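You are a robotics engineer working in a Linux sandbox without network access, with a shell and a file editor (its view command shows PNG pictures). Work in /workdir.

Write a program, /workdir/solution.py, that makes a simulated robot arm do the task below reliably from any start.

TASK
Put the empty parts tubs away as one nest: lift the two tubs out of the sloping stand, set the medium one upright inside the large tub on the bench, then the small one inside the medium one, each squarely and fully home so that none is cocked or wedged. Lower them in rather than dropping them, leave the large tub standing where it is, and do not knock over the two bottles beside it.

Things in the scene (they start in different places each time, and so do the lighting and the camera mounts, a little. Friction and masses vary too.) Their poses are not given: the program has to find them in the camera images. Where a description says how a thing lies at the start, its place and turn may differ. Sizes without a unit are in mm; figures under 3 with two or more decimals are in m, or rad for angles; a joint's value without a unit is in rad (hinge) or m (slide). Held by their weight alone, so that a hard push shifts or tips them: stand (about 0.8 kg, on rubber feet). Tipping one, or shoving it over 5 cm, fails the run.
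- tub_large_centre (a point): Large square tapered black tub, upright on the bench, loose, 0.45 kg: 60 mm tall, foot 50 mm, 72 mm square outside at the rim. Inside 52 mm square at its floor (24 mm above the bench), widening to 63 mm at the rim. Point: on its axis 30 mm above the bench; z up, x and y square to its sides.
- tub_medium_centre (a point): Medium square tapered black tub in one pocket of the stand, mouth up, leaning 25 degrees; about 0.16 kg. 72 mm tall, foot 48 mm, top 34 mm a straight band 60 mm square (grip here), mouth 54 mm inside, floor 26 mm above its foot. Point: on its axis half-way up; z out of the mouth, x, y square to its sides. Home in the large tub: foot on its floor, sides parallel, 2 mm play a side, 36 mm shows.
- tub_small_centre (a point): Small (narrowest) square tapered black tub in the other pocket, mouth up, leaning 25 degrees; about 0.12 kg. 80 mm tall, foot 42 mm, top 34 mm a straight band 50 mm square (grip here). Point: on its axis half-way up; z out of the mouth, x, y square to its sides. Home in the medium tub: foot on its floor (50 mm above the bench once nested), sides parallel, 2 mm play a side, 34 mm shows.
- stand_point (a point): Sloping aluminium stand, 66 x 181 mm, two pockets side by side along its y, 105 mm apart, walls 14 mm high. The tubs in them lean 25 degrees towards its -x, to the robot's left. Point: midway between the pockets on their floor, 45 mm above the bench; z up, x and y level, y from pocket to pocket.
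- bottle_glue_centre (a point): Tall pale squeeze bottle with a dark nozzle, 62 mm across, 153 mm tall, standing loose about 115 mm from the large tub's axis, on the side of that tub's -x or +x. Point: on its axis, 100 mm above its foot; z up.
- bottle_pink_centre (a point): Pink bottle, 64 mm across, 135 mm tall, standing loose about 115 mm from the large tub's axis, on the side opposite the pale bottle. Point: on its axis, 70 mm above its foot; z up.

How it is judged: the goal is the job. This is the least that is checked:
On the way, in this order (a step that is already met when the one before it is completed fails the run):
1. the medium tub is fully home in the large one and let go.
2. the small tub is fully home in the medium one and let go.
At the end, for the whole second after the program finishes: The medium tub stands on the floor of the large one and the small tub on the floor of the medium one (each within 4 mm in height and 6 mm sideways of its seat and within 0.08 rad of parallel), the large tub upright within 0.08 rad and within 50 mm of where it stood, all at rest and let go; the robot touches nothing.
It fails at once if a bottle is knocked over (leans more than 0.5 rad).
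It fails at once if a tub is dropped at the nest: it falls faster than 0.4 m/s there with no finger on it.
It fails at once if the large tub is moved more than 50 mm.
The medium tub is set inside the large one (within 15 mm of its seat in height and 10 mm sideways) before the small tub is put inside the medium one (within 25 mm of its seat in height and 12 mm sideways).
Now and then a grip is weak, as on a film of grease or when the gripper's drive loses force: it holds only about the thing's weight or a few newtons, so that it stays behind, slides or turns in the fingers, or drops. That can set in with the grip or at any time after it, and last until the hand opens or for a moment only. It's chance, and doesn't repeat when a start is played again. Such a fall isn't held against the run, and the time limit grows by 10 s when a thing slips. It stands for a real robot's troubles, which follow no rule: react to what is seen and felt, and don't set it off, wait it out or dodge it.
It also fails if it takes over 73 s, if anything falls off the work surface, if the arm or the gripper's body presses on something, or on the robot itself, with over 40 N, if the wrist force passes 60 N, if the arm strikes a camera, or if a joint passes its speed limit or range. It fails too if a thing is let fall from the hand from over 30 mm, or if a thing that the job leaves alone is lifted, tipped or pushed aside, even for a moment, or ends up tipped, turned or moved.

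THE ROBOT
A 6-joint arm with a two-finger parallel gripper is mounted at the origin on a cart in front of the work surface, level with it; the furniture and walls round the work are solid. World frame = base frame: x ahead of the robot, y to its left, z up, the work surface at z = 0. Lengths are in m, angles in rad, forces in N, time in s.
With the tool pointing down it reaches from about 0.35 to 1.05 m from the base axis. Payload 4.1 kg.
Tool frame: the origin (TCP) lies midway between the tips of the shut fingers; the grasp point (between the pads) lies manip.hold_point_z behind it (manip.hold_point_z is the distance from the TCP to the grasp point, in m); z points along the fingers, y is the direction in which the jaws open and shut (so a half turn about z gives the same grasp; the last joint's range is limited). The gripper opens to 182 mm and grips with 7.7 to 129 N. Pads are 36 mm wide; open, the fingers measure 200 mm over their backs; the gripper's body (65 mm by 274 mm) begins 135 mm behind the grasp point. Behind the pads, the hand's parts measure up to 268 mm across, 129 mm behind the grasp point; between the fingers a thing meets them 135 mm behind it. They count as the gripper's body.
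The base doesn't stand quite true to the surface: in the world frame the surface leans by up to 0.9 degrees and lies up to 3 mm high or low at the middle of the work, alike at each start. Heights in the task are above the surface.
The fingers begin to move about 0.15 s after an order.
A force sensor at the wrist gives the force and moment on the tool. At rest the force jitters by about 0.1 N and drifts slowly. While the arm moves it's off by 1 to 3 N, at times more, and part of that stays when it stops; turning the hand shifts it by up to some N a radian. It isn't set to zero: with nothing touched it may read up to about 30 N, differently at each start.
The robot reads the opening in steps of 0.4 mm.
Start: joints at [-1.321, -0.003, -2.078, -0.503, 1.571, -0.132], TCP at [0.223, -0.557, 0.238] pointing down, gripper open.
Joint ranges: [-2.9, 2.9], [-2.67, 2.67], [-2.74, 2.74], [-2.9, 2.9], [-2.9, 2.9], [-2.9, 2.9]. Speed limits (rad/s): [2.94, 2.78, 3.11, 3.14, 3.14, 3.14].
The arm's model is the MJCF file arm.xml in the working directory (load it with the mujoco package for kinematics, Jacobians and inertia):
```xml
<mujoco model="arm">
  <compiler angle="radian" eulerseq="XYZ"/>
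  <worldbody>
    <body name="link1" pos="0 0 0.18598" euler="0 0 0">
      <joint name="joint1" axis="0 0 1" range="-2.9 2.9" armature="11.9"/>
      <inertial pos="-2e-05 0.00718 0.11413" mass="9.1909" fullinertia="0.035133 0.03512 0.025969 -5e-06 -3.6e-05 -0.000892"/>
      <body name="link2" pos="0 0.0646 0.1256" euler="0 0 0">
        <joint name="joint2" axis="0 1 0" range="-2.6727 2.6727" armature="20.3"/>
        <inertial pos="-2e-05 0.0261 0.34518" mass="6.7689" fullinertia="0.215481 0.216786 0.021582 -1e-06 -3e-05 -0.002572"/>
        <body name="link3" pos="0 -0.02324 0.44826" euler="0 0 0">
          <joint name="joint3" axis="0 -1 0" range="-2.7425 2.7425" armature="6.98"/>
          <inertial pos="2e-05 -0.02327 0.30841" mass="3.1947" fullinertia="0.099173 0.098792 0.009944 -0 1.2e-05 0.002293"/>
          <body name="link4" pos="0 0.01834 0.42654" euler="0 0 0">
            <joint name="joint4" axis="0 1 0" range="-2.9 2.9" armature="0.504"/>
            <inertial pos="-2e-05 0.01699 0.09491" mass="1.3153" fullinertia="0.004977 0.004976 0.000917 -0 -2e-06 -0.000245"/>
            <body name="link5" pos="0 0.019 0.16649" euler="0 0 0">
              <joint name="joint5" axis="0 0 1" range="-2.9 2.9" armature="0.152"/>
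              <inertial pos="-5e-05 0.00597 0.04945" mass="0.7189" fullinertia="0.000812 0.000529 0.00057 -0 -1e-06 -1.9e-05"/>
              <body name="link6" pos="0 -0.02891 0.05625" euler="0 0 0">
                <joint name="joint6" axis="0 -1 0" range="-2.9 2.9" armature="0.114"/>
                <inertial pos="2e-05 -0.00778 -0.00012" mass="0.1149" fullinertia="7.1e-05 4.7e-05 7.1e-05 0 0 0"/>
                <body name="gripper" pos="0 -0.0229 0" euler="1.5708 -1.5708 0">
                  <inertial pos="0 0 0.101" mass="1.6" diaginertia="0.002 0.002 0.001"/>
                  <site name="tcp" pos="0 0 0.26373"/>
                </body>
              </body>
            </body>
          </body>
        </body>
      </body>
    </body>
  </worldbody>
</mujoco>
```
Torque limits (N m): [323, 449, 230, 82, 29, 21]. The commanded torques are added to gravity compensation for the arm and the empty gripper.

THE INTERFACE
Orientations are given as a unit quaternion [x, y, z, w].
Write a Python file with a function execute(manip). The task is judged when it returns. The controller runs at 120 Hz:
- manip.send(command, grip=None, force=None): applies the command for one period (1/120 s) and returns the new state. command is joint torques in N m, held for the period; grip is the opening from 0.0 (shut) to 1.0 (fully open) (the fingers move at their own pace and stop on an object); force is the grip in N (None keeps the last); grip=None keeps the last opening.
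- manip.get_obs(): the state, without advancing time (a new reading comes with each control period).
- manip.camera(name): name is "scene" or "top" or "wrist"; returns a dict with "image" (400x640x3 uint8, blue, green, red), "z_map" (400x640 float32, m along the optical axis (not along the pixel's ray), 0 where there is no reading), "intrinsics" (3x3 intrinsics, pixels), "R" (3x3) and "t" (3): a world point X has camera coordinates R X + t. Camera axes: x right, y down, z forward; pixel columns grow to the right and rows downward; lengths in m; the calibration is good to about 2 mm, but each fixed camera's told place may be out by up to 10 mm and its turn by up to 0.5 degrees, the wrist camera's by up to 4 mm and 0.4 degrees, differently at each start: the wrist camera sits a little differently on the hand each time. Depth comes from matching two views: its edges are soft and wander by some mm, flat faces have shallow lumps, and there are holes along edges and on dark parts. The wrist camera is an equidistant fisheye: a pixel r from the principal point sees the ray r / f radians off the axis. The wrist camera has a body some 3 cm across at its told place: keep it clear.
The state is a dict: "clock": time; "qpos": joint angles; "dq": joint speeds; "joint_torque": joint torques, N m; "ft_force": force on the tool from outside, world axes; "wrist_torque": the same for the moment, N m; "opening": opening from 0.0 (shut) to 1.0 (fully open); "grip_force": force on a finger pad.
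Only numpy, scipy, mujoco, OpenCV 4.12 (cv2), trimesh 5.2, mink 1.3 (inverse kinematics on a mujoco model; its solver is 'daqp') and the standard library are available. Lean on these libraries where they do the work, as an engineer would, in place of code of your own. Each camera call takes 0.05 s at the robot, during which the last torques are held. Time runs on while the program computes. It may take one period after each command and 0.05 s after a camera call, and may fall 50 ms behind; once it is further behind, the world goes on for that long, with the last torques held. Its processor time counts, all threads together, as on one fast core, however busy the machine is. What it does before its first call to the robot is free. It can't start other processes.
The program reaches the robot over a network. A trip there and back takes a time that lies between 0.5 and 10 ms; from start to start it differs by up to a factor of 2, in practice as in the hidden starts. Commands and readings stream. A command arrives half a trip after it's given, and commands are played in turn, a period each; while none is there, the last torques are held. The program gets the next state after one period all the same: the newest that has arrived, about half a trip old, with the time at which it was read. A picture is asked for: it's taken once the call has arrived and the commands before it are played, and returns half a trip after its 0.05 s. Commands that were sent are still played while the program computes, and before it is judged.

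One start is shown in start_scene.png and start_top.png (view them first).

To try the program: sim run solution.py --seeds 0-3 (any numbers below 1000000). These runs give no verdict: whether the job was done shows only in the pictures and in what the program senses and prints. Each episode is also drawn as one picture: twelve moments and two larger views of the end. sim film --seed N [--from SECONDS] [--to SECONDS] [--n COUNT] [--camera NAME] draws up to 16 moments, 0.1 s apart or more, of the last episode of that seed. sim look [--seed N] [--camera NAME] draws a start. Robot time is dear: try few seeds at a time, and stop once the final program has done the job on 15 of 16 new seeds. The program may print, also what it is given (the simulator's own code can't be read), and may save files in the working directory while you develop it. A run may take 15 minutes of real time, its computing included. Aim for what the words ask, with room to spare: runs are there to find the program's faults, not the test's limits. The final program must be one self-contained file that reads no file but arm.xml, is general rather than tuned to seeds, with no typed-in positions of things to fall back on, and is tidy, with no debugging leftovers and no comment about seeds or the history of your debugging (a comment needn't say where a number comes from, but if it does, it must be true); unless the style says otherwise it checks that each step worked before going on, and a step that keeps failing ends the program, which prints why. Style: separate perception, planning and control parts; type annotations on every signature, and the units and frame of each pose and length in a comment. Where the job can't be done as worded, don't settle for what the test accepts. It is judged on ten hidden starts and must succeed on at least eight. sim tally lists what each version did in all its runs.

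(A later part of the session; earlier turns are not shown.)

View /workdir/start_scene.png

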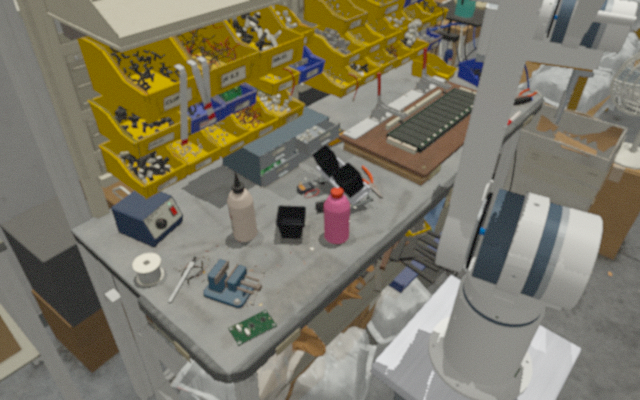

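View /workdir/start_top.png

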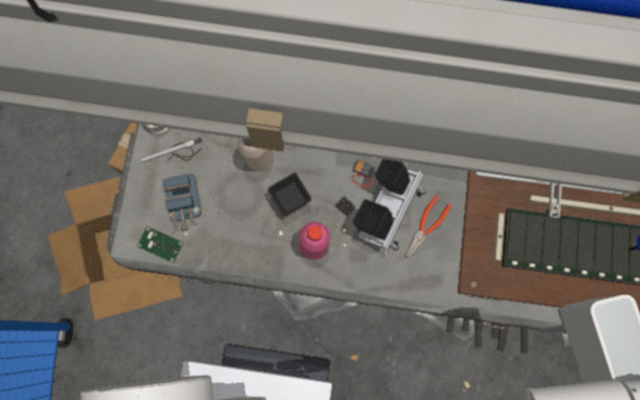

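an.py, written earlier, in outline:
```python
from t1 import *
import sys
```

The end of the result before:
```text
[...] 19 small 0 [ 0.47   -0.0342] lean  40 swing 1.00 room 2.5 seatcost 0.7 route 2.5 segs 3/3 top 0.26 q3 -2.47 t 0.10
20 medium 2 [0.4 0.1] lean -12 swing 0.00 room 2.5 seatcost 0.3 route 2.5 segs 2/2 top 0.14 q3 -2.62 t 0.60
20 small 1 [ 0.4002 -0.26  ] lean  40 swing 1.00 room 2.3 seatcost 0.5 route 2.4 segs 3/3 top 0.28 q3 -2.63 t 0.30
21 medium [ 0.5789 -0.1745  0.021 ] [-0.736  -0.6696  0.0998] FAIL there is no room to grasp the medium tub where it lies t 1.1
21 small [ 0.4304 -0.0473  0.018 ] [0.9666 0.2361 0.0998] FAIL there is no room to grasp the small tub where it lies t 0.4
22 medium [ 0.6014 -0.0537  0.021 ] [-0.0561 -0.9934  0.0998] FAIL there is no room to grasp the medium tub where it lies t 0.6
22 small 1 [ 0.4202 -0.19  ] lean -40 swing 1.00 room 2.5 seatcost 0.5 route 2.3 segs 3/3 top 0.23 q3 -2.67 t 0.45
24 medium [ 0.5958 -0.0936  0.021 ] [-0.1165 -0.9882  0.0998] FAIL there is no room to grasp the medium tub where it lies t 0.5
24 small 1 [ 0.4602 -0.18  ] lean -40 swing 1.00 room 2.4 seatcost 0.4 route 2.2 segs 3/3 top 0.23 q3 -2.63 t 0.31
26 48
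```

```bash
cd /workdir; export OMP_NUM_THREADS=1 OPENBLAS_NUM_THREADS=1; cat > t9.py <<'E'
from an import *
d=load('r6');ims=[]
for i in (5,6,7,8,9):
    f=d['F'](i);s,nm,g,o,fr,p,sc=[x for x in d['fits'] if x[0]==i][0];t=TB[nm];ft=f.refine(t,g,{TB[k]:v for k,v in o.items()},fr)
    h=np.linalg.inv(f.view.tool);print((h@p)[:3,2:].T.ravel(),(h@ft.pose)[:3,2:].T.ravel(),ft.pose[:3,3])
    p=ft.pose;X=f.view.points[f.view.valid];loc=S.to_local(p,X);loc=loc[abs(loc[:,1])<.012]
    pl=plot(loc,np.zeros((len(loc),3)),(0,2),(-.045,-.005),(.045,.09),.00025)
    sec=np.vstack([t.section,t.section[::-1]*[-1,1]]);cv2.polylines(pl,[np.c_[(sec[:,0]+.045)/.00025,(.09-sec[:,1])/.00025].astype('i4')],0,(0,0,255))
    ims.append(np.vstack([cv2.resize(crop(f,d['shots'][i][2],t,ft.pose,n=280),(360,360)),pl]))
cv2.imwrite('a.png',np.hstack(ims))
E
python t9.py
sed 's/^rng=/obg=S.Planner._best_grasp\ndef bg(s,t,l,g,tg,j):\n    r=obg(s,t,l,g,tg,j)\n    if g is S.TURNING_GRIPS and r is None: print("   turning failed; targets",len(tg),"spots",len(s._free_spots()),"best room",max(s.clearance([p@np.linalg.inv(S.grip_pose(t,*x))],S.hand_boxes(t.top+.02,.002))[0] for p in S.quarter_turns(l) for x in g if (p@np.linalg.inv(S.grip_pose(t,*x)))[2,2]<-.5))\n    return r\nS.Planner._best_grasp=bg\nrng=/' t5.py > t5b.py; python t5b.py fall 1 | grep -B1 FAIL
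```

View /workdir/a.png

```text
[-0.2968  0.0101 -0.9549  0.0149 -0.003   0.1103] [-0.2836  0.0082 -0.9589  0.0142 -0.0029  0.1107] [0.5866 0.0382 0.0387]
[-0.4704 -0.     -0.8825  0.0237 -0.      0.0453] [-0.4409 -0.     -0.8976  0.0232 -0.      0.0482] [0.5816 0.0506 0.0714]
[-0.5063  0.     -0.8624  0.0293 -0.      0.0469] [-0.5044 -0.0001 -0.8634  0.0304 -0.      0.049 ] [ 0.5074 -0.2137  0.0787]
[-0.5066  0.     -0.8622  0.0292 -0.      0.0466] [-0.5045  0.     -0.8634  0.0304 -0.      0.0488] [ 0.5086 -0.2164  0.0187]
[-0.5199 -0.0046 -0.8542  0.0312  0.0004  0.1083] [-0.5231 -0.0069 -0.8522  0.0313  0.0006  0.1083] [ 0.5084 -0.2152  0.0187]
   turning failed; targets 20 spots 6 best room 0.5748746240149546
0 small [ 0.5037 -0.0849  0.018 ] [-0.9723 -0.2112  0.0998] FAIL there is no room to grasp the small tub where it lies t 0.2
   turning failed; targets 20 spots 6 best room 0.0
1 medium [ 0.5891 -0.0296  0.021 ] [-0.9758 -0.1945  0.0998] FAIL there is no room to grasp the medium tub where it lies t 0.5
   turning failed; targets 20 spots 6 best room 2.5
1 small [ 0.5248 -0.098   0.018 ] [-0.4359  0.8945  0.0998] FAIL there is no room to grasp the small tub where it lies t 0.5
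--
   turning failed; targets 20 spots 6 best room 1.6282366141467322
8 medium [ 0.4958 -0.0584  0.021 ] [ 0.8188 -0.5653  0.0998] FAIL there is no room to grasp the medium tub where it lies t 0.2
   turning failed; targets 20 spots 6 best room 0.0
8 small [0.4954 0.0982 0.018 ] [ 0.9396 -0.3275  0.0998] FAIL there is no room to grasp the small tub where it lies t 0.2
   turning failed; targets 20 spots 6 best room 0.0
9 medium [0.4648 0.0722 0.021 ] [-0.6668  0.7385  0.0998] FAIL there is no room to grasp the medium tub where it lies t 0.5
   turning failed; targets 20 spots 6 best room 0.0
9 small [ 0.4918 -0.0675  0.018 ] [-0.7623  0.6395  0.0998] FAIL there is no room to grasp the small tub where it lies t 0.3
   turning failed; targets 16 spots 6 best room 0.0
10 medium [ 0.4795 -0.0622  0.021 ] [ 0.981  -0.1661  0.0998] FAIL there is no room to grasp the medium tub where it lies t 0.6
   turning failed; targets 20 spots 6 best room 2.5
10 small [ 0.4579 -0.0315  0.018 ] [ 0.9949 -0.0123  0.0998] FAIL there is no room to grasp the small tub where it lies t 0.3
   turning failed; targets 20 spots 6 best room 0.9660326326668602
11 medium [ 0.4225 -0.0814  0.021 ] [ 0.8805 -0.4635  0.0998] FAIL there is no room to grasp the medium tub where it lies t 0.1
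--
   turning failed; targets 20 spots 6 best room 0.33426730878909033
13 small [ 0.4761 -0.0508  0.018 ] [-0.8482  0.5201  0.0998] FAIL there is no room to grasp the small tub where it lies t 0.1
14 medium 1 [ 0.4703 -0.146 ] lean  40 swing 0.99 room 2.0 seatcost 0.7 route 2.5 segs 3/3 top 0.17 q3 -2.54 t 0.51
14 small [ 0.5685 -0.1183  0.019 ] [-0.7033  0.7042  0.0976] FAIL there is no clear route t 0.4
15 medium [0.6035 0.0731 0.021 ] [-0.6112 -0.7852  0.0998] FAIL there is no clear route t 0.7
   turning failed; targets 20 spots 6 best room 0.0
15 small [0.5396 0.0518 0.018 ] [-0.6627  0.7422  0.0998] FAIL there is no room to grasp the small tub where it lies t 0.1
   turning failed; targets 20 spots 6 best room 0.9916527423456075
16 medium [ 0.5492 -0.1804  0.021 ] [0.5263 0.8444 0.0998] FAIL there is no room to grasp the medium tub where it lies t 0.4
--
   turning failed; targets 20 spots 6 best room 2.0457305823947505
17 medium [ 0.4492 -0.0163  0.021 ] [0.948  0.3024 0.0998] FAIL there is no room to grasp the medium tub where it lies t 0.4
--
   turning failed; targets 20 spots 6 best room 0.0
18 medium [0.6198 0.0826 0.021 ] [-0.8644  0.4928  0.0998] FAIL there is no room to grasp the medium tub where it lies t 0.5
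--
   turning failed; targets 20 spots 6 best room 0.9715820424473862
19 medium [ 0.5705 -0.1029  0.021 ] [-0.6622  0.7427  0.0998] FAIL there is no room to grasp the medium tub where it lies t 0.4
--
   turning failed; targets 20 spots 6 best room 0.9869043366775176
21 medium [ 0.5789 -0.1745  0.021 ] [-0.736  -0.6696  0.0998] FAIL there is no room to grasp the medium tub where it lies t 1.0
   turning failed; targets 20 spots 6 best room 0.0
21 small [ 0.4304 -0.0473  0.018 ] [0.9666 0.2361 0.0998] FAIL there is no room to grasp the small tub where it lies t 0.4
   turning failed; targets 20 spots 6 best room 2.0760702151923422
22 medium [ 0.6014 -0.0537  0.021 ] [-0.0561 -0.9934  0.0998] FAIL there is no room to grasp the medium tub where it lies t 0.5
--
   turning failed; targets 20 spots 6 best room 2.190337533465147
24 medium [ 0.5958 -0.0936  0.021 ] [-0.1165 -0.9882  0.0998] FAIL there is no room to grasp the medium tub where it lies t 0.4
```

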